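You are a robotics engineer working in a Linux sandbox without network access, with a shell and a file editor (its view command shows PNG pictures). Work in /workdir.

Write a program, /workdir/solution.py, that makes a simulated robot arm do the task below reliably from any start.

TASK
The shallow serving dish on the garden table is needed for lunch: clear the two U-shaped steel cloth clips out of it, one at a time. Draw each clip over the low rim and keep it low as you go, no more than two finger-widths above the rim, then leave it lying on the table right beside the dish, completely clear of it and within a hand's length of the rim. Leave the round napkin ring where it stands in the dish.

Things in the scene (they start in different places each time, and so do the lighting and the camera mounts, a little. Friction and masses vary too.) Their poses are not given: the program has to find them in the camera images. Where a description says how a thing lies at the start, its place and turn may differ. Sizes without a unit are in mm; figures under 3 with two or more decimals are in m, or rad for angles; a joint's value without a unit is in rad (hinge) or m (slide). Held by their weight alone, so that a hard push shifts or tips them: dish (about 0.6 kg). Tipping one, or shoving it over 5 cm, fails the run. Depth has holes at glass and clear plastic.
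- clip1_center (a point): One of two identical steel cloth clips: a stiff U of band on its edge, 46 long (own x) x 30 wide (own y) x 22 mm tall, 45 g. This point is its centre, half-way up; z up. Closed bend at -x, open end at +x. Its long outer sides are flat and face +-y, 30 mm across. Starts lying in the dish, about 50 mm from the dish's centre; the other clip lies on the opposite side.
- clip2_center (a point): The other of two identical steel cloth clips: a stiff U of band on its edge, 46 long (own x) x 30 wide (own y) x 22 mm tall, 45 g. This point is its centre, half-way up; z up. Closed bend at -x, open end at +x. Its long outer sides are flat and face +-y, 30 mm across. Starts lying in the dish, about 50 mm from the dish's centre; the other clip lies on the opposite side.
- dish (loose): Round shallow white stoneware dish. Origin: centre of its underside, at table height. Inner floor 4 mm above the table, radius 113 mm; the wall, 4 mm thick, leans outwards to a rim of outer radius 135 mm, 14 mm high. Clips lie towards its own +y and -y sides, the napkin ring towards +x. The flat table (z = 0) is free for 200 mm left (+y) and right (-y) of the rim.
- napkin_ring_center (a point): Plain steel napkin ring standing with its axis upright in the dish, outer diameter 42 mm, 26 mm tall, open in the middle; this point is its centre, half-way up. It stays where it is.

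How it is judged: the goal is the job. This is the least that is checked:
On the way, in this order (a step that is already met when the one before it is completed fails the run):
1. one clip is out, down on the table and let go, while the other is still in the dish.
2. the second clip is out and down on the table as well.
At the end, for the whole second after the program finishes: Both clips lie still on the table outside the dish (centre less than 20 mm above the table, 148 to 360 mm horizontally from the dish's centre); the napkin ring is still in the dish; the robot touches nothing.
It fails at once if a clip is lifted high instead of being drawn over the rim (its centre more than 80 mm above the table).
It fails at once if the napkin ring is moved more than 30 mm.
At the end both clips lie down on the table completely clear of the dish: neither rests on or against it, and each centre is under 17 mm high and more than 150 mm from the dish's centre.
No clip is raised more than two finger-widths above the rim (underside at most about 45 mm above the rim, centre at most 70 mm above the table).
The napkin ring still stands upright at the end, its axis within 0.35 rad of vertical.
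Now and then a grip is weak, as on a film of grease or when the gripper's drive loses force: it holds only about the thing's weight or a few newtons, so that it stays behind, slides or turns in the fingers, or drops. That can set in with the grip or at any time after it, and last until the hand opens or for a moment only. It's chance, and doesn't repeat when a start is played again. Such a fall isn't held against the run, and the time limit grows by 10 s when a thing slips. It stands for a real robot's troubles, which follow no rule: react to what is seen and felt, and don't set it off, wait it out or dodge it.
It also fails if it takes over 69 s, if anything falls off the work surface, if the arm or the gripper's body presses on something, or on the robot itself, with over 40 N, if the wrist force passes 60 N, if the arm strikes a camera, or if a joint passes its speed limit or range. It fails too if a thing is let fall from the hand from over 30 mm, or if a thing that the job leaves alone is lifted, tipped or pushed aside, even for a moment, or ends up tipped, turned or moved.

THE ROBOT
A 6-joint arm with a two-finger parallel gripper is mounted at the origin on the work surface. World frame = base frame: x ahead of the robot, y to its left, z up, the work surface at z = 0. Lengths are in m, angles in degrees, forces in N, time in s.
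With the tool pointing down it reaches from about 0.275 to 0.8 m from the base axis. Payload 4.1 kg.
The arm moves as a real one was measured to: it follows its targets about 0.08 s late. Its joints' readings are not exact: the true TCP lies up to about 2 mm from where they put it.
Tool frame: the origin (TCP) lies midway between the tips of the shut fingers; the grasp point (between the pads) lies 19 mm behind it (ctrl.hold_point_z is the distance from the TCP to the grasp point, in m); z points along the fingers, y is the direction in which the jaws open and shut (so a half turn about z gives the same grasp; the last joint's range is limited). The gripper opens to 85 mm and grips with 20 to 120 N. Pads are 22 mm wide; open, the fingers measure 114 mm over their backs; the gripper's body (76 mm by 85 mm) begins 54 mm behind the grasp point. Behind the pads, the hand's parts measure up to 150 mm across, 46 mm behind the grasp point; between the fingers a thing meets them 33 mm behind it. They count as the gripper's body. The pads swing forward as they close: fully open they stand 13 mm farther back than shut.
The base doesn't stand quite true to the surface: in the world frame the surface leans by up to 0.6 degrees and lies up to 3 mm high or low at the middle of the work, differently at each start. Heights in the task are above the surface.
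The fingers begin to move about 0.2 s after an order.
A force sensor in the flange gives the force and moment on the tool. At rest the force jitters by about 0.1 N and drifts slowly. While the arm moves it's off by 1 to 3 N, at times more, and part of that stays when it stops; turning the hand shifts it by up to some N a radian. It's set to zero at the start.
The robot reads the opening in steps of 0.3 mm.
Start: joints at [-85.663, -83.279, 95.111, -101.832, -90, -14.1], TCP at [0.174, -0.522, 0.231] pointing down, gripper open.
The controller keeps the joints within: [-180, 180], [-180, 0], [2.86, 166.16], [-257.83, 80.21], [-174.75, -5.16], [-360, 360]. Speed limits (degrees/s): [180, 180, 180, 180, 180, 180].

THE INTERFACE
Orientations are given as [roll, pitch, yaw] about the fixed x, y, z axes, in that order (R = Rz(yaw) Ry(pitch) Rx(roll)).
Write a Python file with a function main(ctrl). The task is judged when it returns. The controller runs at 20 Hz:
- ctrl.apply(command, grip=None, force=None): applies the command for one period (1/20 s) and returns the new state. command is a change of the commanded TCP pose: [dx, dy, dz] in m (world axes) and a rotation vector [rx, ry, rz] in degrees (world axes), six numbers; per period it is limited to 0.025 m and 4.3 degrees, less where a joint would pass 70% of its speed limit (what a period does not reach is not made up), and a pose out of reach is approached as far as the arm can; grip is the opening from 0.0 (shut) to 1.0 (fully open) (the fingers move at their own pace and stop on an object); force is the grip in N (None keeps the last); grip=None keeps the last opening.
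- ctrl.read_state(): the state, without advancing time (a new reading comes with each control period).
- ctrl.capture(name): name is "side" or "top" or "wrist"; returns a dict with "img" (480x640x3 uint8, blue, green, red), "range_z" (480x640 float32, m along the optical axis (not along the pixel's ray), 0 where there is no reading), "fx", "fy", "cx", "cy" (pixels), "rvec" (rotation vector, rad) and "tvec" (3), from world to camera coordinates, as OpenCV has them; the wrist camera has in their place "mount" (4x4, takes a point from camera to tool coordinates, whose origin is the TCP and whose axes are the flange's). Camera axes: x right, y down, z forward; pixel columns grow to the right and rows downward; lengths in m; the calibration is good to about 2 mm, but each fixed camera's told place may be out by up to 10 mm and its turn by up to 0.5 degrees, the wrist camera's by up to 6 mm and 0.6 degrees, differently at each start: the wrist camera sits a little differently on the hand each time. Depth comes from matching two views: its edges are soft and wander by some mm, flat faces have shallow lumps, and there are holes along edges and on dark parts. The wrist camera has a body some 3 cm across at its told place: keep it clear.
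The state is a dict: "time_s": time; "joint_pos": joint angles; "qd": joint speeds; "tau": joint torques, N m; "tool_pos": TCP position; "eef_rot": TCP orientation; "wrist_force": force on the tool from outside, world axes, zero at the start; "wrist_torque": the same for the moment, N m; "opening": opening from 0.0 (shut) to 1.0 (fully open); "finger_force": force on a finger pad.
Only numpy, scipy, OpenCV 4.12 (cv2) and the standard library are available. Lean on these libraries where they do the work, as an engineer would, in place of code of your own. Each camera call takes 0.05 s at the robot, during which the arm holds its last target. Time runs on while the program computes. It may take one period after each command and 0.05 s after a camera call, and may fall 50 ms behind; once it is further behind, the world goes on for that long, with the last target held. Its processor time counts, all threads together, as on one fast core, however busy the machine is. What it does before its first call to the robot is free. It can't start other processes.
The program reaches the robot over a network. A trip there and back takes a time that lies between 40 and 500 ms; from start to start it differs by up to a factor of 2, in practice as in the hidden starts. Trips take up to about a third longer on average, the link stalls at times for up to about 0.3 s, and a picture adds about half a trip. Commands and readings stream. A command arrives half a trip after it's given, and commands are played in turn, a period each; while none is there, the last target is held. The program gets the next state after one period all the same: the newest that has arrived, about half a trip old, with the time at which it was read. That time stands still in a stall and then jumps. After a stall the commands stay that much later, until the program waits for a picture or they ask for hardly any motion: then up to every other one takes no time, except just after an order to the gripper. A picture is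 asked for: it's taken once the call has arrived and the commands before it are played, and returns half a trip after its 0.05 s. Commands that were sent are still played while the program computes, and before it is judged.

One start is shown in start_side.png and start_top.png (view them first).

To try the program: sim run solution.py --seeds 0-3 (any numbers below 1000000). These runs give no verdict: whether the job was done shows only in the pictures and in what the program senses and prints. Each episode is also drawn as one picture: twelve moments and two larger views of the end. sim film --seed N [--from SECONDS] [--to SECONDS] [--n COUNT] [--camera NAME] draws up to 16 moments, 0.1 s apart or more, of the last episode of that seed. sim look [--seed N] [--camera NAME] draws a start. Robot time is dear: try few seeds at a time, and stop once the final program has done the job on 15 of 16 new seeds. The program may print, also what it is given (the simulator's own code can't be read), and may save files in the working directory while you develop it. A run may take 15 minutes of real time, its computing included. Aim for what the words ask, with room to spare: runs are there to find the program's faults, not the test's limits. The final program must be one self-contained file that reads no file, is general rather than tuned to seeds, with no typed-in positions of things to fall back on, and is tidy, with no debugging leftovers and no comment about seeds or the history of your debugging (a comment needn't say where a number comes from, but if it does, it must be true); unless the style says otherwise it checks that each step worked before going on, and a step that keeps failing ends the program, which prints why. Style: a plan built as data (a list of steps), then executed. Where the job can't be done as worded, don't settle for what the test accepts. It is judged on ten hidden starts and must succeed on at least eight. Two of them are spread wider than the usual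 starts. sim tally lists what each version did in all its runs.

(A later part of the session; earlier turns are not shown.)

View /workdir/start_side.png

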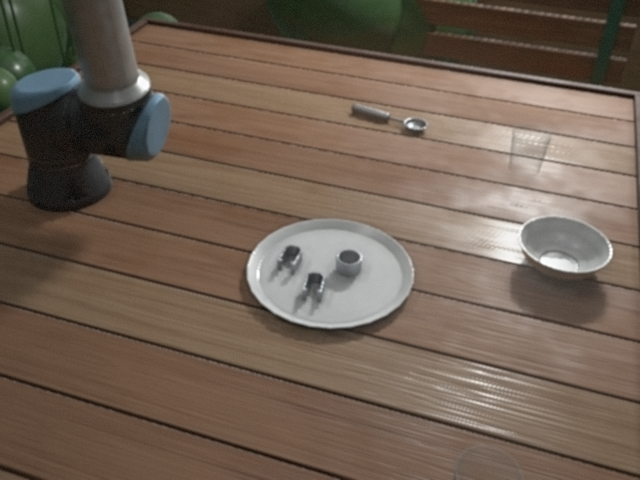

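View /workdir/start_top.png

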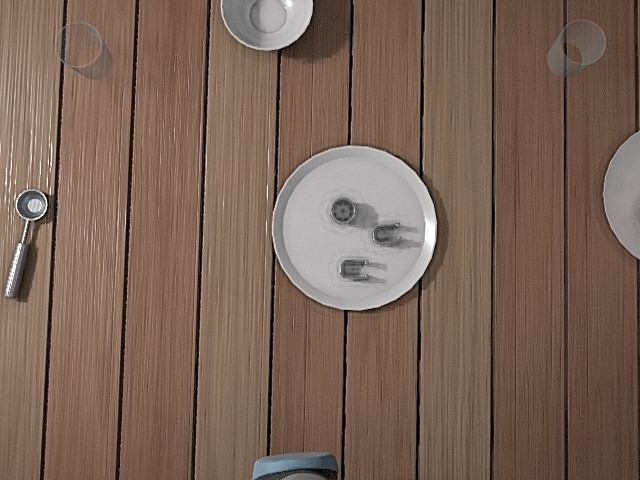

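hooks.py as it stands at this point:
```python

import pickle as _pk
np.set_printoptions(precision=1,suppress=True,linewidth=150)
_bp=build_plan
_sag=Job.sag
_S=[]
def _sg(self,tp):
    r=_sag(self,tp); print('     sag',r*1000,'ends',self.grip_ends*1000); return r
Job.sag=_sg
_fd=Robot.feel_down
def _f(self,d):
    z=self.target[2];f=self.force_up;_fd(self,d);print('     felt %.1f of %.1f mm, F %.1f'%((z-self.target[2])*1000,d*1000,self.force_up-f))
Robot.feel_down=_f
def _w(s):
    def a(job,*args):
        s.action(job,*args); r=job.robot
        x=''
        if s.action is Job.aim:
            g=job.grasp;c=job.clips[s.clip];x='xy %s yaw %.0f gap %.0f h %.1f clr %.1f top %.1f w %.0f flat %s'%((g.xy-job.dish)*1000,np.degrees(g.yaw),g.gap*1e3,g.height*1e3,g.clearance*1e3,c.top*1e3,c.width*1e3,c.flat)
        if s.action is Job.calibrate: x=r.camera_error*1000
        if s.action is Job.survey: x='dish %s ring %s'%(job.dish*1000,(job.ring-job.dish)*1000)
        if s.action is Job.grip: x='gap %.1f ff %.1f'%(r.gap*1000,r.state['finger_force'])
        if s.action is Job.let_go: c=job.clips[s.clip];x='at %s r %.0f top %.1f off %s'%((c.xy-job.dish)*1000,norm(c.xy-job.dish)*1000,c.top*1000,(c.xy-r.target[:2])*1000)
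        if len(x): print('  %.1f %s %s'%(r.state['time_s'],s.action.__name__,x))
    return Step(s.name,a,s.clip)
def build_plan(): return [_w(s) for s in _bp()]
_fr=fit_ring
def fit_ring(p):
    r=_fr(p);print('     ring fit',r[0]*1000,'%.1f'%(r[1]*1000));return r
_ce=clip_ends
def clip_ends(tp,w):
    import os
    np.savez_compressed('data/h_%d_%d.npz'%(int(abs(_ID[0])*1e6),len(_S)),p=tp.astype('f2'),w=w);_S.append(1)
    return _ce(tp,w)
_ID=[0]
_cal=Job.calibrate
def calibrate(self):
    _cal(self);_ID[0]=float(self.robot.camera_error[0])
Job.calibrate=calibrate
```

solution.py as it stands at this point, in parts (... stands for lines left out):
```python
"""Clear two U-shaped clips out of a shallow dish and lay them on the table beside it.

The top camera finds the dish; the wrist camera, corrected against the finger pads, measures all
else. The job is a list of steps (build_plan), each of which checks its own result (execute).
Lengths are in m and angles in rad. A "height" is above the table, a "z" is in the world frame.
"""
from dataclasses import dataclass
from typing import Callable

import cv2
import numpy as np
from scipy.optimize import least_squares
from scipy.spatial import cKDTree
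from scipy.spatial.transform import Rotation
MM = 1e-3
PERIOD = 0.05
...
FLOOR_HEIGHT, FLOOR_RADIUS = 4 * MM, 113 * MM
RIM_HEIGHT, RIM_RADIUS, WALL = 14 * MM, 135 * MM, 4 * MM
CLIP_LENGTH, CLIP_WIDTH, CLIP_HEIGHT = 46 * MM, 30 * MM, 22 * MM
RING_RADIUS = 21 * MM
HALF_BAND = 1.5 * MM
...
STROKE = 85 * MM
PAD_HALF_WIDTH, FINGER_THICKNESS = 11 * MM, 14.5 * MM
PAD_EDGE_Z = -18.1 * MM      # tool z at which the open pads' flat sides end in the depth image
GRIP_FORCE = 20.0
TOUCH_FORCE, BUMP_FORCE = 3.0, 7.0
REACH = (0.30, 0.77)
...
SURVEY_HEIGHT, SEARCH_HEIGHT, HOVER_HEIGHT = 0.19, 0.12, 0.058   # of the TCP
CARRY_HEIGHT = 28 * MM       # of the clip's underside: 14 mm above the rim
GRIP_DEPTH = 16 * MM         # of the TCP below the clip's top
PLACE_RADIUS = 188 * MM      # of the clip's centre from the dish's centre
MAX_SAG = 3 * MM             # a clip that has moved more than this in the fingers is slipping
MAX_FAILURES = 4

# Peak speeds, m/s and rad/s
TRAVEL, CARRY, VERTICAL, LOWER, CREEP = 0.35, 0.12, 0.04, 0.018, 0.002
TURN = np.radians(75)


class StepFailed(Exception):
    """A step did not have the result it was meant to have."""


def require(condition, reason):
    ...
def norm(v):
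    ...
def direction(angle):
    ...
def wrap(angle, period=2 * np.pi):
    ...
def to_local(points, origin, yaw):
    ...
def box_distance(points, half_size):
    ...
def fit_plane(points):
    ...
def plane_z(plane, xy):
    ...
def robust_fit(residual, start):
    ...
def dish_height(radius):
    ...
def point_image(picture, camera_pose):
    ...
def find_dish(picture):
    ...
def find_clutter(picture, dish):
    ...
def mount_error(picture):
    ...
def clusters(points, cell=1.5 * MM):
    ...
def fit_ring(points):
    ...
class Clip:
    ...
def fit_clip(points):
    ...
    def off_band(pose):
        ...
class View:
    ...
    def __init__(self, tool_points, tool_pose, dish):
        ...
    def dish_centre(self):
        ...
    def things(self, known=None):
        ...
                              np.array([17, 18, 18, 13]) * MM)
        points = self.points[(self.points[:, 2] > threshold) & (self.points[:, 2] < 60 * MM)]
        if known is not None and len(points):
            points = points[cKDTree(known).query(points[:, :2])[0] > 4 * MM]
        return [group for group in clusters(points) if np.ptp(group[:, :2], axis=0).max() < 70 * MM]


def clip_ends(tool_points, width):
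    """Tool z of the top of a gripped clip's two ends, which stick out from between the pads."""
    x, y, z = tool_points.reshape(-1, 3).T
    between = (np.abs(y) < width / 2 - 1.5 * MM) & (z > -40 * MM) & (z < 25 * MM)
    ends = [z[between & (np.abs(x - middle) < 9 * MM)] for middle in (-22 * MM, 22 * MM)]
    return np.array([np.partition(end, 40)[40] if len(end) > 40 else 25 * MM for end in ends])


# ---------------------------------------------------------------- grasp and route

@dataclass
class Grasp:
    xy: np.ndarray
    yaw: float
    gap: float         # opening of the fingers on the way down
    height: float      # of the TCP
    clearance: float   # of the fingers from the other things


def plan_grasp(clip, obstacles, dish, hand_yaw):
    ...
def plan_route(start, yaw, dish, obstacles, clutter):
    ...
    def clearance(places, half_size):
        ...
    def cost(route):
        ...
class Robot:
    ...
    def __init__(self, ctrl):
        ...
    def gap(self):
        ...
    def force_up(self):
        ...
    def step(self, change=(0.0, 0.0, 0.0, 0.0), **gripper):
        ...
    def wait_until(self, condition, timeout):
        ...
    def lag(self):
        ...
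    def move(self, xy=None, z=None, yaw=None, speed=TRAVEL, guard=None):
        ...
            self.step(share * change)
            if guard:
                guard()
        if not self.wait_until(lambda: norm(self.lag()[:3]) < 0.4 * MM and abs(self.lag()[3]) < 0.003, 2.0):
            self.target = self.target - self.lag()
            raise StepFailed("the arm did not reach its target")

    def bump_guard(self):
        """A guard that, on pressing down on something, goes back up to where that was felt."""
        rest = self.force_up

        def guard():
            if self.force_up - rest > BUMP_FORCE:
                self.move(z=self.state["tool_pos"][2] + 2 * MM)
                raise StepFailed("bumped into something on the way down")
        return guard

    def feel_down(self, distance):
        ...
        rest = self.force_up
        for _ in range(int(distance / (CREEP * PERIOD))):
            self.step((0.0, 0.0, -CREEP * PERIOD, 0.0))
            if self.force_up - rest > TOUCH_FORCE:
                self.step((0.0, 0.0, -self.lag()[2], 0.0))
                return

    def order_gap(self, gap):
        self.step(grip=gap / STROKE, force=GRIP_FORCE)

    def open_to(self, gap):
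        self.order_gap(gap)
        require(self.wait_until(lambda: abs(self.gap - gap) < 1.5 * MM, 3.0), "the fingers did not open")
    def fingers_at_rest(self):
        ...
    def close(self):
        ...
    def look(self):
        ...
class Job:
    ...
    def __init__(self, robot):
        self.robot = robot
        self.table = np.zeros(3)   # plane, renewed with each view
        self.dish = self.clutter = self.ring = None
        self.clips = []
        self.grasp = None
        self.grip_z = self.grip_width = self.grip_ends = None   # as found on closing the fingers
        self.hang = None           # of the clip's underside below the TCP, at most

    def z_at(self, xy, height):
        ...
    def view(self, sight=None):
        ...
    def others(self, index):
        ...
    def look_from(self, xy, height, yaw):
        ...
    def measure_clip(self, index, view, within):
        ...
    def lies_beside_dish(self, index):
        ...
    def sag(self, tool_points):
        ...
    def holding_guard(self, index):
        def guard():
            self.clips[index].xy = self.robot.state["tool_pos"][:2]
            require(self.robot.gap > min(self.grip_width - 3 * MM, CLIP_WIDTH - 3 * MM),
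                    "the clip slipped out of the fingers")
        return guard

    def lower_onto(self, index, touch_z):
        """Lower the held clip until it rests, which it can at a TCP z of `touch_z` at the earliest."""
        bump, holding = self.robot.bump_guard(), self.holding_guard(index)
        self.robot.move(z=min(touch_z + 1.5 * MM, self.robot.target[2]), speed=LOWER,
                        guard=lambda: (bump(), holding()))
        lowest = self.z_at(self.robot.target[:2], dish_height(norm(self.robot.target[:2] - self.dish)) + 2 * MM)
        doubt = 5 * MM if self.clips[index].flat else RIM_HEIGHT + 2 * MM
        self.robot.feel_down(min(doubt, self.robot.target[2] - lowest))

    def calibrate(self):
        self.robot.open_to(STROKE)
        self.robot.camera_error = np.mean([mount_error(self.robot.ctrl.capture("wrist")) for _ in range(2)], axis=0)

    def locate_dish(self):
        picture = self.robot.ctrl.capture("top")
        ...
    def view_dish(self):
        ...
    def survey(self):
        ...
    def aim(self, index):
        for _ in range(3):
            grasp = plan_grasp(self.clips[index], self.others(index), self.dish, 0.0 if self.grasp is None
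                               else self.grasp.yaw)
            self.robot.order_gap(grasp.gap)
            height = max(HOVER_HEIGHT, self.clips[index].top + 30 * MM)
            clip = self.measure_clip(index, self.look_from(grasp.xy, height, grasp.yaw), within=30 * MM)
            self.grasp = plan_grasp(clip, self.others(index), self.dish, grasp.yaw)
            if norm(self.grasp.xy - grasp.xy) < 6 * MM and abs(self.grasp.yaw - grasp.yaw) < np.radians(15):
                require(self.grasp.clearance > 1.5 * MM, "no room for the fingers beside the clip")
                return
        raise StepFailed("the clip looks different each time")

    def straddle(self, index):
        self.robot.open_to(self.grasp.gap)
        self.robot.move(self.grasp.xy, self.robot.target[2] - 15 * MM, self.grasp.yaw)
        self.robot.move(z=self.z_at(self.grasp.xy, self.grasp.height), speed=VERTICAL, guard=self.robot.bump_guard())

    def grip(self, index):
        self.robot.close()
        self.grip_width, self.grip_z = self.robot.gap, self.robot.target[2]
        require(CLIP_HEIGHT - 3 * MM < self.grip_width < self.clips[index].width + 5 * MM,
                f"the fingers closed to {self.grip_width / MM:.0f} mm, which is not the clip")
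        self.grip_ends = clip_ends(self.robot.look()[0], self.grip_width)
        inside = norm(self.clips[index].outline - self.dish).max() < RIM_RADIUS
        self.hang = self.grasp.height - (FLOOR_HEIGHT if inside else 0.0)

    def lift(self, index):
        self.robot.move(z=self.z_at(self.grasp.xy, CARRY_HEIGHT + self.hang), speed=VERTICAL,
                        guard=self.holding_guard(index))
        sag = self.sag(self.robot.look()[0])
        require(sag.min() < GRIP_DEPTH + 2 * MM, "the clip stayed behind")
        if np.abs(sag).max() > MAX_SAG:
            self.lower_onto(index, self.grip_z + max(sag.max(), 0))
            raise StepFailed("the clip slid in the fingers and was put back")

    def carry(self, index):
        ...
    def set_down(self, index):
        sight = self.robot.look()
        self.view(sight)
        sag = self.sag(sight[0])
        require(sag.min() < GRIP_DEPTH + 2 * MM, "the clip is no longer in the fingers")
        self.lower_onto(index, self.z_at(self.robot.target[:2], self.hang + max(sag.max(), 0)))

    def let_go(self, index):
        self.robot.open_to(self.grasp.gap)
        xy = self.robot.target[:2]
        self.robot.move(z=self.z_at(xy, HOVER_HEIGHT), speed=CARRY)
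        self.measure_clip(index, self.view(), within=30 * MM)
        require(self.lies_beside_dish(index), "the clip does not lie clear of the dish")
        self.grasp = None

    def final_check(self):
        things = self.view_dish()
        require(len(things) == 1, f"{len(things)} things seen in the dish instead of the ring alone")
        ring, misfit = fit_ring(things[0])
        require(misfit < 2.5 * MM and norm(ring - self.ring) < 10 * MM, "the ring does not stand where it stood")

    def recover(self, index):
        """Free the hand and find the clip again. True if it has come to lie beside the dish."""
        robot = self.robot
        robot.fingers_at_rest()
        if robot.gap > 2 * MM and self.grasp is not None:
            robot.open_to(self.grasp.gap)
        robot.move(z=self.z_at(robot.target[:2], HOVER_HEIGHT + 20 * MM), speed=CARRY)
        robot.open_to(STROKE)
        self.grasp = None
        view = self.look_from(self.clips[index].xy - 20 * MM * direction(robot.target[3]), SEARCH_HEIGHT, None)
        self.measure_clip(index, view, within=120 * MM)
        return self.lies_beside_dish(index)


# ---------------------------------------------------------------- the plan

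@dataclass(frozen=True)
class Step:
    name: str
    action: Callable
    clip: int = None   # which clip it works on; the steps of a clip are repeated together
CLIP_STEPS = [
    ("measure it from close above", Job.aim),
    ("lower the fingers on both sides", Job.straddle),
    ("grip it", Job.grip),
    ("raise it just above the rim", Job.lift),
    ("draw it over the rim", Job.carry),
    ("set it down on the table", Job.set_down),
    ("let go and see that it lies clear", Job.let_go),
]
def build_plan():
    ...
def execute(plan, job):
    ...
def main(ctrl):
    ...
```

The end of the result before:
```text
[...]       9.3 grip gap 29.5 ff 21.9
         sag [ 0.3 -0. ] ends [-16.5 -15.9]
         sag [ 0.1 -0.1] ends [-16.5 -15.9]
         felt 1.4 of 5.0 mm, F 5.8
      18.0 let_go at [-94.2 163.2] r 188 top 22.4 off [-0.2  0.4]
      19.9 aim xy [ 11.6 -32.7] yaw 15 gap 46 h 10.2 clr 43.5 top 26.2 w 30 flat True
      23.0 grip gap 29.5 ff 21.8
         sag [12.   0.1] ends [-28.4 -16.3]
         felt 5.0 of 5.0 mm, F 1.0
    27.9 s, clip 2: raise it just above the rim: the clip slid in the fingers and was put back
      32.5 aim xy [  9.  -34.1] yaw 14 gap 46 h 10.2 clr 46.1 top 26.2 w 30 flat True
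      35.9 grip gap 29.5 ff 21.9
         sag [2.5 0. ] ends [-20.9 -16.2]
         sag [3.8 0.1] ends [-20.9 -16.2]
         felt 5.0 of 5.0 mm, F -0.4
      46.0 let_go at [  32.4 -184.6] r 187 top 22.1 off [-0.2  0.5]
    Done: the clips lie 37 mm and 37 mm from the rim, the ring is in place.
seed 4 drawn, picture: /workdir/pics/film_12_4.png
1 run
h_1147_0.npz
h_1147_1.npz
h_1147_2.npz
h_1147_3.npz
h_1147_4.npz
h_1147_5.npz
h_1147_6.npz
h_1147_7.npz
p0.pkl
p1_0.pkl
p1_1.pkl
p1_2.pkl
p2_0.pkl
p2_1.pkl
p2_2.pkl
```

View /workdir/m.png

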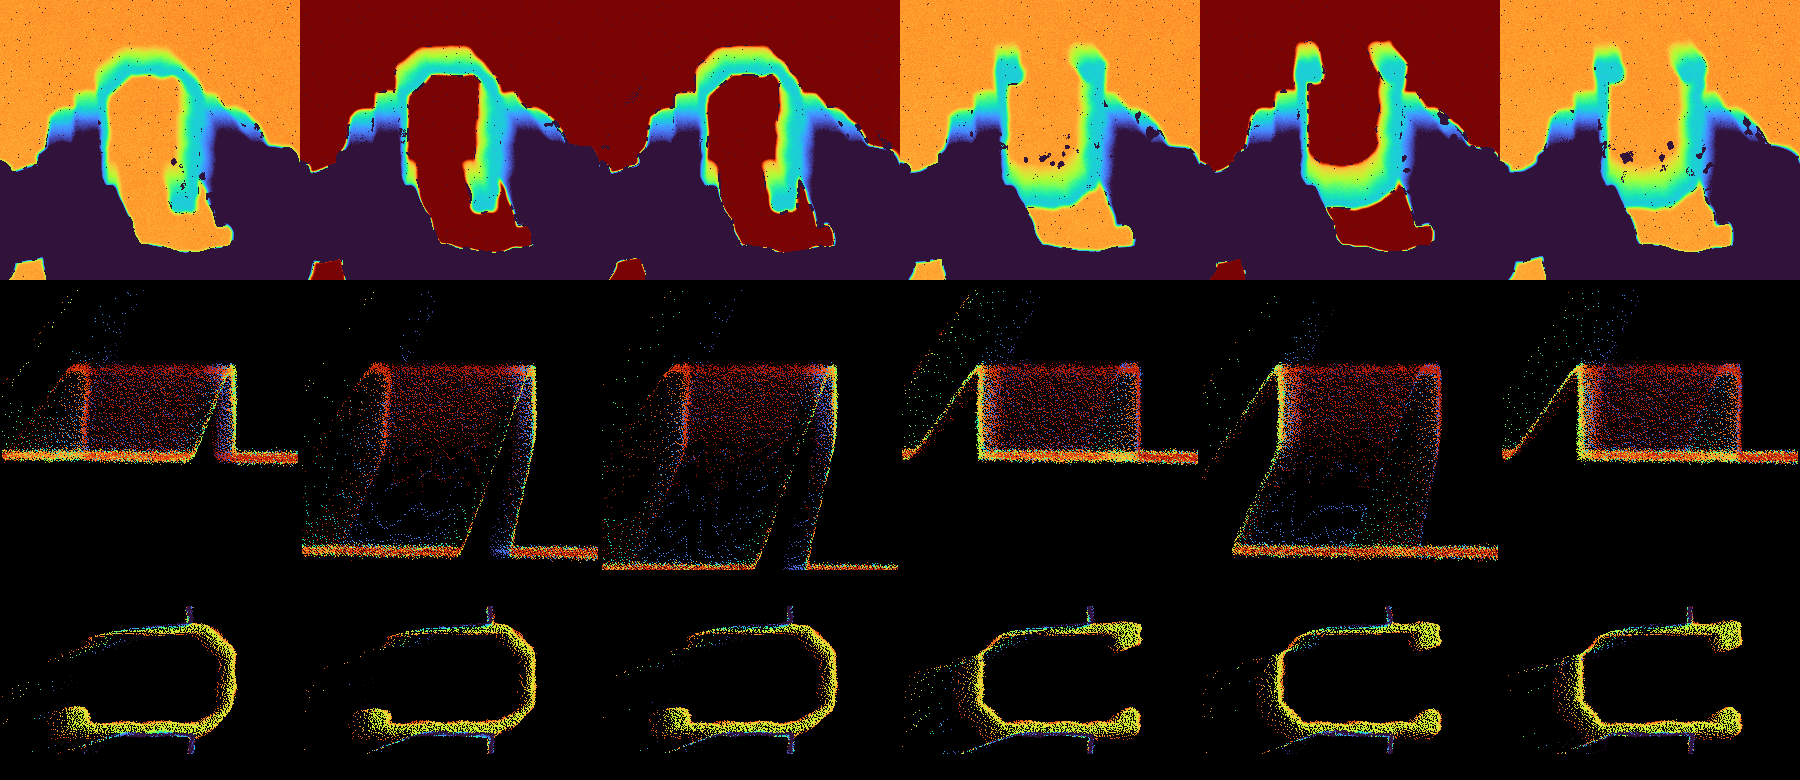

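```bash
cd /workdir; python3 - <<'E'
s=open('solution.py').read()
a=s.index('def clip_ends');b=s.index('# ---------------------------------------------------------------- grasp')
s=s[:a]+'''def clip_ends(tool_points, width):
    """Tool z of the top of a gripped clip's two ends, which stick out from between the pads."""
    x, y, z = tool_points.reshape(-1, 3).T
    farthest, crowd = 25 * MM, 80
    between = (np.abs(y) < width / 2 - 1.5 * MM) & (z > -40 * MM) & (z < farthest)
    tops = []
    for middle in (-22 * MM, 22 * MM):
        end = np.sort(z[between & (np.abs(x - middle) < 9 * MM)])
        # Stray points trail from the hand's edges; a real surface is a crowd of points.
        surface = end[crowd:][end[crowd:] - end[:-crowd] < 2 * MM]
        tops.append(surface[0] if len(surface) else farthest)
    return np.array(tops)


'''+s[b:]
s=s.replace('''        self.grip_ends = clip_ends(self.robot.look()[0], self.grip_width)
''','''        require(self.robot.state["finger_force"] > GRIP_FORCE / 2, "the grip is weak")
        self.grip_ends = clip_ends(self.robot.look()[0], self.grip_width)
''')
a=s.index('    def lower_onto');b=s.index('    def calibrate')
s=s[:a]+'''    def lower(self, index, touch_z, sag):
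        """Lower the held clip until it rests. Without `sag` it would touch at a TCP z of `touch_z`."""
        robot = self.robot
        tilt = np.ptp(sag)
        early = max(sag.max(), 0) + tilt / 2 + 1.5 * MM
        bump, holding = robot.bump_guard(), self.holding_guard(index)
        robot.move(z=min(touch_z + early, robot.target[2]), speed=LOWER, guard=lambda: (bump(), holding()))
        xy = robot.target[:2]
        lowest = self.z_at(xy, dish_height(norm(xy - self.dish)) + 2 * MM)
        doubt = 5 * MM + tilt / 2 + (0 if self.clips[index].flat else RIM_HEIGHT / 2)
        robot.feel_down(min(doubt, robot.target[2] - lowest))

'''+s[b:]
s=s.replace("self.lower_onto(index, self.grip_z + max(sag.max(), 0))","self.lower(index, self.grip_z, sag)")
s=s.replace("self.lower_onto(index, self.z_at(self.robot.target[:2], self.hang + max(sag.max(), 0)))","self.lower(index, self.z_at(self.robot.target[:2], self.hang), sag)")
open('solution.py','w').write(s)
h=open('hooks.py').read()
h=h[:h.index('_fr=fit_ring')]
open('hooks.py','w').write(h)
E
python3 -c "
import glob,numpy as np,solution as S
for f in sorted(glob.glob('data/h_*')):
    d=np.load(f);print(S.clip_ends(d['p'].astype('f4'),d['w'])*1000)"
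cat > inject.py <<'E'

_main=main
class _C:
    def __init__(s,c): s.c=c;s.job=None;s.n=0;s.used=set();s.idx=None
    def __getattr__(s,k): return getattr(s.c,k)
    def apply(s,cmd,**k):
        j=s.job
        if s.n:
            s.n-=1
            if s.n==0: k['grip']=0.0
        elif s.idx is not None and s.idx not in s.used:
            R=RADII[(int(j.dish[0]*1e5)+s.idx*3)%len(RADII)]
            if norm(j.robot.target[:2]-j.dish)>R*MM:
                s.used.add(s.idx);s.n=3;k['grip']=0.42;print('   INJECT at',R)
        return s.c.apply(cmd,**k)
_carry=Job.carry
def carry(self,i):
    c=self.robot.ctrl;c.job=self;c.idx=i
    try:_carry(self,i)
    finally:c.idx=None
CLIP_STEPS[4]=(CLIP_STEPS[4][0],carry)
_rec=Job.recover
def _r(self,i):
    r=_rec(self,i);c=self.clips[i];print('  %.1f found r %.0f gap %.0f top %.1f w %.0f flat %s yaw-radial %.0f ok %s'%(self.robot.state['time_s'],norm(c.xy-self.dish)*1e3,(norm(c.outline-self.dish).min()-RIM_RADIUS)*1e3,c.top*1e3,c.width*1e3,c.flat,np.degrees(wrap(c.yaw-np.arctan2(*(c.xy-self.dish)[::-1]),np.pi)),r));return r
Job.recover=_r
def main(ctrl): _main(_C(ctrl))
RADII=[70,80,88,96,104,112]
E
cat solution.py hooks.py inject.py > dev2.py; sim run dev2.py --seeds 5-8
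```

```text
[-15.808105 -15.686035]
[-15.777588 -15.655518]
[-15.731812 -15.655518]
[-15.670776 -15.991211]
[-15.670776 -15.884399]
[-15.823364 -15.975952]
[-15.655518 -15.960693]
[-15.808105 -15.960693]
seed 5: ran (54.18 s)
  peaks (forces smoothed over 0.04 s; joint_speed as a share of its limit): {'wrist_N': 8.21, 'joint_speed': 0.6}
  printed:
      0.0 calibrate [4.1 1.1 1.8]
      4.2 survey dish [468.   75.6] ring [ 66.9 -37.2]
      5.7 aim xy [-34.4  41.9] yaw -8 gap 46 h 10.2 clr 33.5 top 26.2 w 30 flat True
      8.8 grip gap 29.5 ff 22.0
         sag [-0.  0.] ends [-15.6 -15.9]
       INJECT at 96
    11.5 s, clip 1: draw it over the rim: the clip slipped out of the fingers
      15.2 found r 156 gap 3 top 29.5 w 37 flat True yaw-radial 88 ok False
      16.6 aim xy [-83.7 132.3] yaw 30 gap 46 h 17.0 clr 132.0 top 30.7 w 30 flat True
      19.8 grip gap 32.9 ff 19.2
         sag [0.1 0. ] ends [-15.1 -14.8]
         sag [ 0.1 -0.1] ends [-15.1 -14.8]
         felt 1.5 of 5.1 mm, F 5.0
      27.1 let_go at [-90.7 158.6] r 183 top 22.3 off [ 3.3 -4.2]
      29.1 aim xy [-16.1 -56. ] yaw 88 gap 46 h 10.2 clr 25.0 top 26.2 w 30 flat True
      32.3 grip gap 29.5 ff 21.8
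         sag [-0.1  0. ] ends [-15.3 -16.3]
       INJECT at 70
    34.6 s, clip 2: draw it over the rim: the clip slipped out of the fingers
      38.1 found r 92 gap -69 top 25.9 w 30 flat True yaw-radial 17 ok False
      39.4 aim xy [-29.1 -88.1] yaw 88 gap 46 h 10.2 clr 50.2 top 26.2 w 30 flat True
      42.5 grip gap 29.5 ff 21.6
         sag [ 0.1 -0.1] ends [-15.5 -16.3]
         sag [ 0.  -0.1] ends [-15.5 -16.3]
         felt 1.4 of 5.1 mm, F 5.9
      50.4 let_go at [ -64.5 -176.8] r 188 top 22.3 off [-0.2 -0.1]
    Done: the clips lie 31 mm and 26 mm from the rim, the ring is in place.
seed 6: ran (58.11 s, 0.18 s of it while the program computed)
  peaks (forces smoothed over 0.04 s; joint_speed as a share of its limit): {'wrist_N': 8.04, 'joint_speed': 0.45}
  printed:
      0.0 calibrate [-0.2  1.3 -4.2]
      3.7 survey dish [512.3 -55.8] ring [68.9  7. ]
      5.2 aim xy [ -5.7 -65.4] yaw 53 gap 46 h 10.4 clr 66.0 top 26.4 w 30 flat True
    7.9 s, clip 1: grip it: the grip is weak
      11.1 found r 65 gap -92 top 25.7 w 30 flat True yaw-radial -32 ok False
      12.2 aim xy [ -5.8 -65.4] yaw 53 gap 46 h 10.3 clr 66.3 top 26.3 w 30 flat True
      15.3 grip gap 29.5 ff 21.7
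         sag [0.1 0. ] ends [-15.6 -15.9]
       INJECT at 104
    17.8 s, clip 1: draw it over the rim: the clip slipped out of the fingers
      21.1 found r 89 gap -68 top 26.1 w 30 flat True yaw-radial -7 ok False
      22.3 aim xy [-19.6 -88.3] yaw 70 gap 46 h 10.2 clr 88.9 top 26.2 w 30 flat True
      25.2 grip gap 29.2 ff 21.9
         sag [0.1 0.2] ends [-15.7 -16. ]
         sag [0.1 0.1] ends [-15.7 -16. ]
         felt 1.4 of 5.0 mm, F 5.3
      33.0 let_go at [ -32.7 -184.9] r 188 top 22.3 off [-0.1  0.3]
      34.6 aim xy [-17.9  56.6] yaw 56 gap 46 h 10.5 clr 41.2 top 26.5 w 30 flat True
      37.7 grip gap 29.2 ff 21.8
         sag [0.2 0.1] ends [-15.7 -15.7]
       INJECT at 80
    39.9 s, clip 2: draw it over the rim: the clip slipped out of the fingers
      43.1 found r 90 gap -67 top 25.8 w 30 flat True yaw-radial -71 ok False
      44.4 aim xy [-33.8  83.2] yaw 41 gap 46 h 15.8 clr 67.9 top 26.4 w 30 flat True
      47.1 grip gap 29.2 ff 21.5
         sag [0.1 0.1] ends [-10.5 -10.2]
         sag [0.1 0. ] ends [-10.5 -10.2]
         felt 1.5 of 5.0 mm, F 6.3
      55.1 let_go at [-64.4 176.8] r 188 top 22.4 off [-0.1  0.2]
    Done: the clips lie 28 mm and 31 mm from the rim, the ring is in place.
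seed 7: ran (47.23 s, 0.07 s of it while the program computed)
  peaks (forces smoothed over 0.04 s; joint_speed as a share of its limit): {'wrist_N': 11.01, 'joint_speed': 0.49}
  printed:
      0.0 calibrate [ 0.1 -2.3 -1.8]
      3.7 survey dish [504.6 -21.5] ring [65.2 24.2]
      5.4 aim xy [-8.1 63.2] yaw -59 gap 46 h 10.3 clr 35.8 top 26.3 w 30 flat True
    8.1 s, clip 1: grip it: the grip is weak
      11.4 found r 64 gap -97 top 25.6 w 30 flat True yaw-radial 25 ok False
      12.7 aim xy [-8.1 63. ] yaw -58 gap 46 h 10.4 clr 35.5 top 26.4 w 30 flat True
      15.6 grip gap 29.5 ff 21.6
         sag [-0.  0.] ends [-15.6 -15.6]
       INJECT at 112
         sag [29.5  6.5] ends [-15.6 -15.6]
         felt 2.3 of 16.5 mm, F 3.2
      21.8 let_go at [-30.4 180.1] r 183 top 22.4 off [ 2.3 -5. ]
      23.5 aim xy [-50.1 -14.7] yaw -15 gap 46 h 10.4 clr 74.2 top 26.4 w 30 flat True
      26.4 grip gap 29.5 ff 21.7
         sag [0. 0.] ends [-15.5 -15.6]
       INJECT at 88
    29.0 s, clip 2: draw it over the rim: the clip slipped out of the fingers
      32.1 found r 99 gap -52 top 25.7 w 30 flat True yaw-radial 84 ok False
      33.3 aim xy [-64.2 -74.7] yaw -47 gap 46 h 17.0 clr 103.8 top 26.3 w 30 flat True
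      36.1 grip gap 29.2 ff 21.1
         sag [-0.1 -0.1] ends [-9.2 -8.6]
         sag [ 0.1 -0.1] ends [-9.2 -8.6]
         felt 1.4 of 5.1 mm, F 3.2
      44.2 let_go at [ -93.9 -162.9] r 188 top 22.3 off [ 0.1 -0.1]
    Done: the clips lie 21 mm and 32 mm from the rim, the ring is in place.
seed 8: ran (75.51 s, 0.16 s of it while the program computed)
  peaks (forces smoothed over 0.04 s; joint_speed as a share of its limit): {'wrist_N': 12.1, 'joint_speed': 0.36}
  printed:
      0.0 calibrate [-1.8 -2.4 -0.7]
      4.2 survey dish [464.1  28.9] ring [72.3 11.3]
      6.4 aim xy [-10.4 -61.8] yaw -78 gap 46 h 10.4 clr 51.8 top 26.4 w 30 flat True
      9.6 grip gap 29.5 ff 21.7
         sag [-0. -0.] ends [-16.2 -16.1]
       INJECT at 80
    12.1 s, clip 1: draw it over the rim: the clip slipped out of the fingers
      15.5 found r 86 gap -77 top 25.8 w 30 flat True yaw-radial 42 ok False
      16.8 aim xy [-17.6 -84.4] yaw -57 gap 46 h 11.9 clr 71.3 top 26.3 w 30 flat True
      20.0 grip gap 29.2 ff 21.5
         sag [-0. -0.] ends [-14.6 -14.4]
         sag [ 0.1 -0.1] ends [-14.6 -14.4]
         felt 1.5 of 5.1 mm, F 5.2
      28.8 let_go at [ -32.5 -184.9] r 188 top 22.3 off [0.1 0.3]
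      31.4 aim xy [-32.6  43.3] yaw 41 gap 46 h 10.3 clr 51.9 top 26.3 w 30 flat True
      34.6 grip gap 29.2 ff 22.0
         sag [0. 0.] ends [-16.  -16.1]
    36.5 s, clip 2: draw it over the rim: the clip slipped out of the fingers
      39.8 found r 59 gap -92 top 25.8 w 30 flat True yaw-radial 87 ok False
      41.1 aim xy [-37.4  46.4] yaw 36 gap 46 h 10.3 clr 58.5 top 26.3 w 30 flat True
      44.4 grip gap 29.5 ff 21.7
         sag [41.  24.2] ends [-16.  -16.2]
    45.8 s, clip 2: raise it just above the rim: the clip stayed behind
      48.8 found r 59 gap -92 top 25.9 w 30 flat True yaw-radial 84 ok False
      50.2 aim xy [-38.8  45.4] yaw 37 gap 46 h 10.3 clr 59.6 top 26.3 w 30 flat True
      53.5 grip gap 29.5 ff 21.5
         sag [ 0.1 -0. ] ends [-16.  -16.1]
       INJECT at 104
    56.2 s, clip 2: draw it over the rim: the clip slipped out of the fingers
      59.7 found r 134 gap -24 top 30.1 w 30 flat False yaw-radial 67 ok False
      61.1 aim xy [-70.1 115.3] yaw 9 gap 46 h 17.0 clr 122.3 top 30.7 w 30 flat False
      64.1 grip gap 30.5 ff 21.1
         sag [0.2 0. ] ends [-17.9 -10.4]
         sag [0.1 0.1] ends [-17.9 -10.4]
         felt 2.2 of 12.0 mm, F 3.9
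      72.3 let_go at [-96.4 161.2] r 188 top 22.4 off [-2.4 -1.6]
    Done: the clips lie 24 mm and 29 mm from the rim, the ring is in place.
seed 5 drawn, picture: /workdir/pics/film_16_5.png
seed 6 drawn, picture: /workdir/pics/film_16_6.png
seed 7 drawn, picture: /workdir/pics/film_16_7.png
seed 8 drawn, picture: /workdir/pics/film_16_8.png
4 run
```

```bash
cd /workdir; python3 - <<'E'
s=open('solution.py').read()
def rep(a,b):
    global s
    assert s.count(a)==1,a
    s=s.replace(a,b)
def between(a,b,new):
    global s
    i=s.index(a);j=s.index(b,i);s=s[:i]+new+s[j:]
rep("0.35, 0.12, 0.04, 0.018, 0.002","0.35, 0.12, 0.04, 0.008, 0.002")
rep("np.radians(75)","np.radians(65)")
between("    def bump_guard","    def order_gap",'''    def feel_down(self, z, speed, force, guard=None):
        """Go down steadily to `z`. True if something pushed back with `force`; the hand stays there."""
        rest = self.force_up
        while self.target[2] > z + 1e-6:
            self.step((0.0, 0.0, max(-speed * PERIOD, z - self.target[2]), 0.0))
            if self.force_up - rest > force:
                self.step((0.0, 0.0, -self.lag()[2], 0.0))
                return True
            if guard:
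                guard()
        return False

''')
between("    def lower(","    def calibrate",'''    def lower(self, index, touch_z, sag):
        """Lower the held clip until it rests. Without `sag` it would touch at a TCP z of `touch_z`."""
        robot, xy = self.robot, self.robot.target[:2]
        tilt = np.ptp(sag)
        earliest = touch_z + max(sag.max(), 0) + tilt / 2 + 1.5 * MM
        doubt = 5 * MM + tilt / 2 + (0 if self.clips[index].flat else RIM_HEIGHT / 2)
        lowest = self.z_at(xy, dish_height(norm(xy - self.dish)) + 2 * MM)
        if not robot.feel_down(earliest, LOWER, BUMP_FORCE, self.holding_guard(index)):
            robot.feel_down(max(robot.target[2] - doubt, lowest), CREEP, TOUCH_FORCE)

''')
between("    def straddle","    def grip(",'''    def straddle(self, index):
        robot, grasp, clip = self.robot, self.grasp, self.clips[index]
        robot.open_to(grasp.gap)
        robot.move(grasp.xy, self.z_at(grasp.xy, clip.top + 12 * MM), grasp.yaw)
        bumped = robot.feel_down(self.z_at(grasp.xy, grasp.height), VERTICAL / 2 if clip.flat else LOWER, BUMP_FORCE)
        require(not bumped, "the fingers met something on the way down")

''')
between("    def let_go","    def final_check",'''    def let_go(self, index):
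        self.robot.open_to(self.grasp.gap)
        self.robot.move(z=self.z_at(self.robot.target[:2], HOVER_HEIGHT), speed=CARRY)
        self.measure_clip(index, self.view(), within=30 * MM)
        require(self.lies_beside_dish(index), "the clip does not lie clear of the dish")
        self.grasp = None

''')
rep('''"the ring does not stand where it stood")
''','''"the ring does not stand where it stood")
        require(self.lies_beside_dish(0) and self.lies_beside_dish(1), "the dish has come too near a clip")
''')
between("    def recover","# ---------------------------------------------------------------- the plan",'''    def search(self, index, places):
        for xy in places:
            self.clips[index].xy = xy
            view = self.look_from(xy - 20 * MM * direction(self.robot.target[3]), SEARCH_HEIGHT, None)
            with suppress(StepFailed):
                return self.measure_clip(index, view, within=120 * MM)
        self.clips[index].xy = places[0]
        raise StepFailed("the clip is nowhere to be seen")

    def recover(self, index):
        """Free the hand and find the clip again. True if it has come to lie beside the dish."""
        robot, places = self.robot, [self.clips[index].xy, self.dish]
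        robot.fingers_at_rest()
        if self.grasp is not None:
            places.insert(1, self.grasp.xy)
            if robot.gap > 2 * MM:
                robot.open_to(self.grasp.gap)
        robot.move(z=self.z_at(robot.target[:2], HOVER_HEIGHT + 20 * MM), speed=CARRY)
        robot.order_gap(STROKE)
        clip = self.search(index, places)
        self.grasp = None
        if self.lies_beside_dish(index):
            self.measure_clip(index, self.look_from(clip.xy, HOVER_HEIGHT, None), within=30 * MM)
        return self.lies_beside_dish(index)


''')
rep("from dataclasses","from contextlib import suppress\nfrom dataclasses")
between("        for _ in range(3):\n            grasp = plan_grasp","            self.robot.order_gap(grasp.gap)",'''        self.grasp = plan_grasp(self.clips[index], self.others(index), self.dish, 0.0)
        for _ in range(3):
            grasp = self.grasp
''')
rep("        self.grasp = None\n\n    def final_check","\n    def final_check")
rep("        self.grasp = None\n        if self.lies","        if self.lies")
rep('''[self.clips[index].xy, self.dish]
        robot.fingers_at_rest()
        if self.grasp is not None:
            places.insert(1, self.grasp.xy)
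            if robot.gap > 2 * MM:
                robot.open_to(self.grasp.gap)
''','''[self.clips[index].xy, self.grasp.xy, self.dish]
        robot.fingers_at_rest()
        if robot.gap > 2 * MM:   # shut fingers are empty, and may be inside the U: they rise first
            robot.open_to(self.grasp.gap)
''')
rep("# Peak speeds, m/s and rad/s","# Speeds, m/s and rad/s")
open('solution.py','w').write(s)
h=open('hooks.py').read()
i=h.index('def _f(');j=h.index('Robot.feel_down=_f')
h=h[:i]+'''def _f(self,z,sp,fo,g=None):
    z0=self.target[2];r=_fd(self,z,sp,fo,g)
    if r or sp==CREEP: print('     felt',r,'%.1f of %.1f mm at %.0f mm/s'%((z0-self.target[2])*1000,(z0-z)*1000,sp*1000))
    return r
'''+h[j:]
open('hooks.py','w').write(h)
t=open('inject.py').read()
t=t.replace("RADII=[70,80,88,96,104,112]","RADII=[108,116,122,128,134,140,150]").replace("s.n=3;k['grip']=0.42","s.n=400 if s.idx else 8;k['grip']=0.42")
t=t.replace("        if s.n:\n","        if 'grip' in k: s.n=0\n        if s.n:\n")
open('inject.py','w').write(t)
E
python3 - <<'E'
import pickle,cv2,numpy as np,solution as S
top=pickle.load(open('/workdir/data/p0.pkl','rb'))['top']
sc=[]
S.require=lambda c,r:None
f2=cv2.filter2D
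def g(*a):
    r=f2(*a);m=r.copy();i=np.unravel_index(r.argmax(),r.shape);cv2.circle(m,(int(i[1]),int(i[0])),45,0,-1);sc.append((r.max(),m.max()));return r
cv2.filter2D=g
for f in open('/workdir/looks.txt').read().split(): S.find_dish(dict(top,img=cv2.imread(f)))
sc=np.array(sc);print(sc.min(0),sc.max(0))
E
cat solution.py hooks.py inject.py > dev2.py; sim run dev2.py --seeds 9-12 | grep -v drawn
```

```text
[0.69000727 0.21419503] [0.888107  0.4341711]
seed 9: ran (44.11 s, 0.07 s of it while the program computed)
  peaks (forces smoothed over 0.04 s; joint_speed as a share of its limit): {'wrist_N': 4.51, 'joint_speed': 0.47}
  printed:
      0.0 calibrate [-0.6  2.4 -0.2]
      4.0 survey dish [591.8  20.9] ring [43.7 43.2]
      5.8 aim xy [-30.9  29.4] yaw -59 gap 46 h 10.6 clr 16.0 top 26.6 w 30 flat True
      8.8 grip gap 29.2 ff 21.8
         sag [-0.1  0.1] ends [-15.7 -16. ]
       INJECT at 108
    11.7 s, clip 1: draw it over the rim: the clip slipped out of the fingers
      14.0 found r 155 gap -6 top 30.4 w 30 flat False yaw-radial 5 ok False
      15.2 aim xy [-82.8 131.4] yaw -52 gap 46 h 14.9 clr 115.6 top 30.9 w 30 flat False
      20.4 grip gap 29.2 ff 24.6
         sag [-0.2  0.1] ends [ -7.8 -21.5]
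         sag [-0.2  0.1] ends [ -7.8 -21.5]
         felt True 1.8 of 12.1 mm at 2 mm/s
      28.7 let_go at [-91.2 159.3] r 184 top 22.4 off [ 2.8 -3.6]
      30.8 aim xy [-18.9 -38.8] yaw 13 gap 46 h 10.4 clr 53.1 top 26.4 w 30 flat True
      33.8 grip gap 29.2 ff 21.9
         sag [ 0.1 -0. ] ends [-16.1 -16.3]
       INJECT at 128
         sag [41.1 18.6] ends [-16.1 -16.3]
    37.4 s, clip 2: set it down on the table: the clip is no longer in the fingers
      41.0 found r 175 gap 15 top 31.0 w 25 flat True yaw-radial -53 ok True
    Done: the clips lie 25 mm and 15 mm from the rim, the ring is in place.
seed 10: ran (48.77 s, 0.12 s of it while the program computed)
  peaks (forces smoothed over 0.04 s; joint_speed as a share of its limit): {'wrist_N': 6.52, 'joint_speed': 0.27}
  printed:
      0.0 calibrate [-3.4 -4.1  2.8]
      4.0 survey dish [546.3  20.7] ring [68.1 -3. ]
      5.8 aim xy [-4.5 37.7] yaw -13 gap 46 h 10.1 clr 28.5 top 26.1 w 30 flat True
      8.9 grip gap 29.5 ff 21.8
         sag [ 0.1 -0. ] ends [-15.8 -15.8]
       INJECT at 128
         sag [40.8 29.6] ends [-15.8 -15.8]
    12.9 s, clip 1: set it down on the table: the clip is no longer in the fingers
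      14.9 found r 164 gap 9 top 21.7 w 30 flat True yaw-radial 68 ok False
      16.0 aim xy [-25.9 161.9] yaw -13 gap 46 h 17.0 clr 135.0 top 22.2 w 30 flat True
    18.6 s, clip 1: grip it: the grip is weak
      21.3 found r 165 gap 9 top 21.6 w 30 flat True yaw-radial 66 ok False
      22.5 aim xy [-25.7 162.4] yaw -13 gap 46 h 17.0 clr 135.1 top 22.3 w 30 flat True
      25.0 grip gap 28.9 ff 21.0
         sag [0.1 0. ] ends [-4.9 -4.9]
         sag [ 0.1 -0.1] ends [-4.9 -4.9]
         felt True 1.4 of 5.1 mm at 2 mm/s
      33.2 let_go at [-32.6 185.8] r 189 top 22.3 off [0.1 0.7]
      35.2 aim xy [ -2.6 -53.5] yaw -76 gap 46 h 10.2 clr 27.0 top 26.2 w 30 flat True
      38.3 grip gap 29.5 ff 21.8
         sag [0.  0.1] ends [-15.8 -15.9]
       INJECT at 150
         sag [27.8 40.9] ends [-15.8 -15.9]
    41.6 s, clip 2: set it down on the table: the clip is no longer in the fingers
      45.2 found r 180 gap 21 top 22.2 w 30 flat True yaw-radial 17 ok True
    Done: the clips lie 32 mm and 20 mm from the rim, the ring is in place.
seed 11: ran (52.43 s, 0.12 s of it while the program computed)
  peaks (forces smoothed over 0.04 s; joint_speed as a share of its limit): {'wrist_N': 10.81, 'joint_speed': 0.37}
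  printed:
      0.0 calibrate [-4.8  1.   1.6]
      3.6 survey dish [ 453.2 -101.5] ring [75.2  0.2]
      6.1 aim xy [-29.  -41.9] yaw 81 gap 46 h 10.3 clr 54.3 top 26.3 w 30 flat True
      9.4 grip gap 29.2 ff 22.2
         sag [0. 0.] ends [-15.9 -15.8]
       INJECT at 140
         sag [40.9 28. ] ends [-15.9 -15.8]
    13.1 s, clip 1: set it down on the table: the clip is no longer in the fingers
      15.4 found r 163 gap 6 top 21.7 w 30 flat True yaw-radial 19 ok False
      16.7 aim xy [ -76.  -144.5] yaw 81 gap 46 h 6.3 clr 158.3 top 22.3 w 30 flat True
      20.1 grip gap 29.2 ff 22.1
         sag [-0.  0.] ends [-15.9 -15.8]
         sag [-0.   0.1] ends [-15.9 -15.8]
         felt True 1.5 of 5.1 mm at 2 mm/s
      28.7 let_go at [ -93.7 -162.6] r 188 top 22.2 off [0.3 0.3]
      30.5 aim xy [-28.5  49.7] yaw 63 gap 46 h 10.2 clr 56.4 top 26.2 w 30 flat True
    33.7 s, clip 2: grip it: the grip is weak
      36.8 found r 57 gap -99 top 25.7 w 30 flat True yaw-radial -57 ok False
      38.2 aim xy [-28.5  49.5] yaw 63 gap 46 h 10.2 clr 56.2 top 26.2 w 30 flat True
      41.5 grip gap 29.5 ff 21.6
         sag [-0.   0.1] ends [-15.8 -16.1]
       INJECT at 116
         sag [17.9 41.1] ends [-15.8 -16.1]
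         felt True 4.0 of 16.6 mm at 2 mm/s
      49.0 let_go at [-97.  135.2] r 166 top 31.0 off [ -3.  -27.6]
    Done: the clips lie 30 mm and 12 mm from the rim, the ring is in place.
seed 12: ran (47.73 s)
  peaks (forces smoothed over 0.04 s; joint_speed as a share of its limit): {'wrist_N': 4.47, 'joint_speed': 0.28}
  printed:
      0.0 calibrate [ 2.1 -0.9 -3.7]
      4.4 survey dish [559.9 176.8] ring [ 57.1 -44.4]
      5.9 aim xy [-28.8 -55.9] yaw 21 gap 46 h 10.3 clr 52.6 top 26.3 w 30 flat True
    8.7 s, clip 1: grip it: the grip is weak
      11.3 found r 63 gap -99 top 25.9 w 30 flat True yaw-radial -42 ok False
      12.4 aim xy [-28.8 -55.6] yaw 20 gap 46 h 10.3 clr 52.6 top 26.3 w 30 flat True
      15.4 grip gap 29.7 ff 9.6
         sag [0.1 0. ] ends [-15.7 -16.1]
       INJECT at 122
    18.2 s, clip 1: draw it over the rim: the clip slipped out of the fingers
      21.5 found r 163 gap 11 top 22.3 w 30 flat True yaw-radial -84 ok True
      23.2 aim xy [33.5 37.7] yaw 42 gap 46 h 10.3 clr 26.4 top 26.3 w 30 flat True
      26.1 grip gap 29.2 ff 21.8
         sag [0.1 0. ] ends [-15.6 -15.8]
       INJECT at 140
         sag [28.3 40.8] ends [-15.6 -15.8]
    29.7 s, clip 2: set it down on the table: the clip is no longer in the fingers
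      32.1 found r 163 gap 3 top 21.8 w 30 flat True yaw-radial -14 ok False
      33.3 aim xy [ 89.  136.6] yaw 43 gap 46 h 6.3 clr 133.1 top 22.3 w 30 flat True
      36.3 grip gap 29.5 ff 21.6
         sag [0.1 0. ] ends [-15.6 -15.9]
         sag [-0.  0.] ends [-15.6 -15.9]
         felt True 1.3 of 5.0 mm at 2 mm/s
      44.8 let_go at [ 93.4 162.8] r 188 top 22.4 off [-0.6  0. ]
    Done: the clips lie 10 mm and 24 mm from the rim, the ring is in place.
4 run
```

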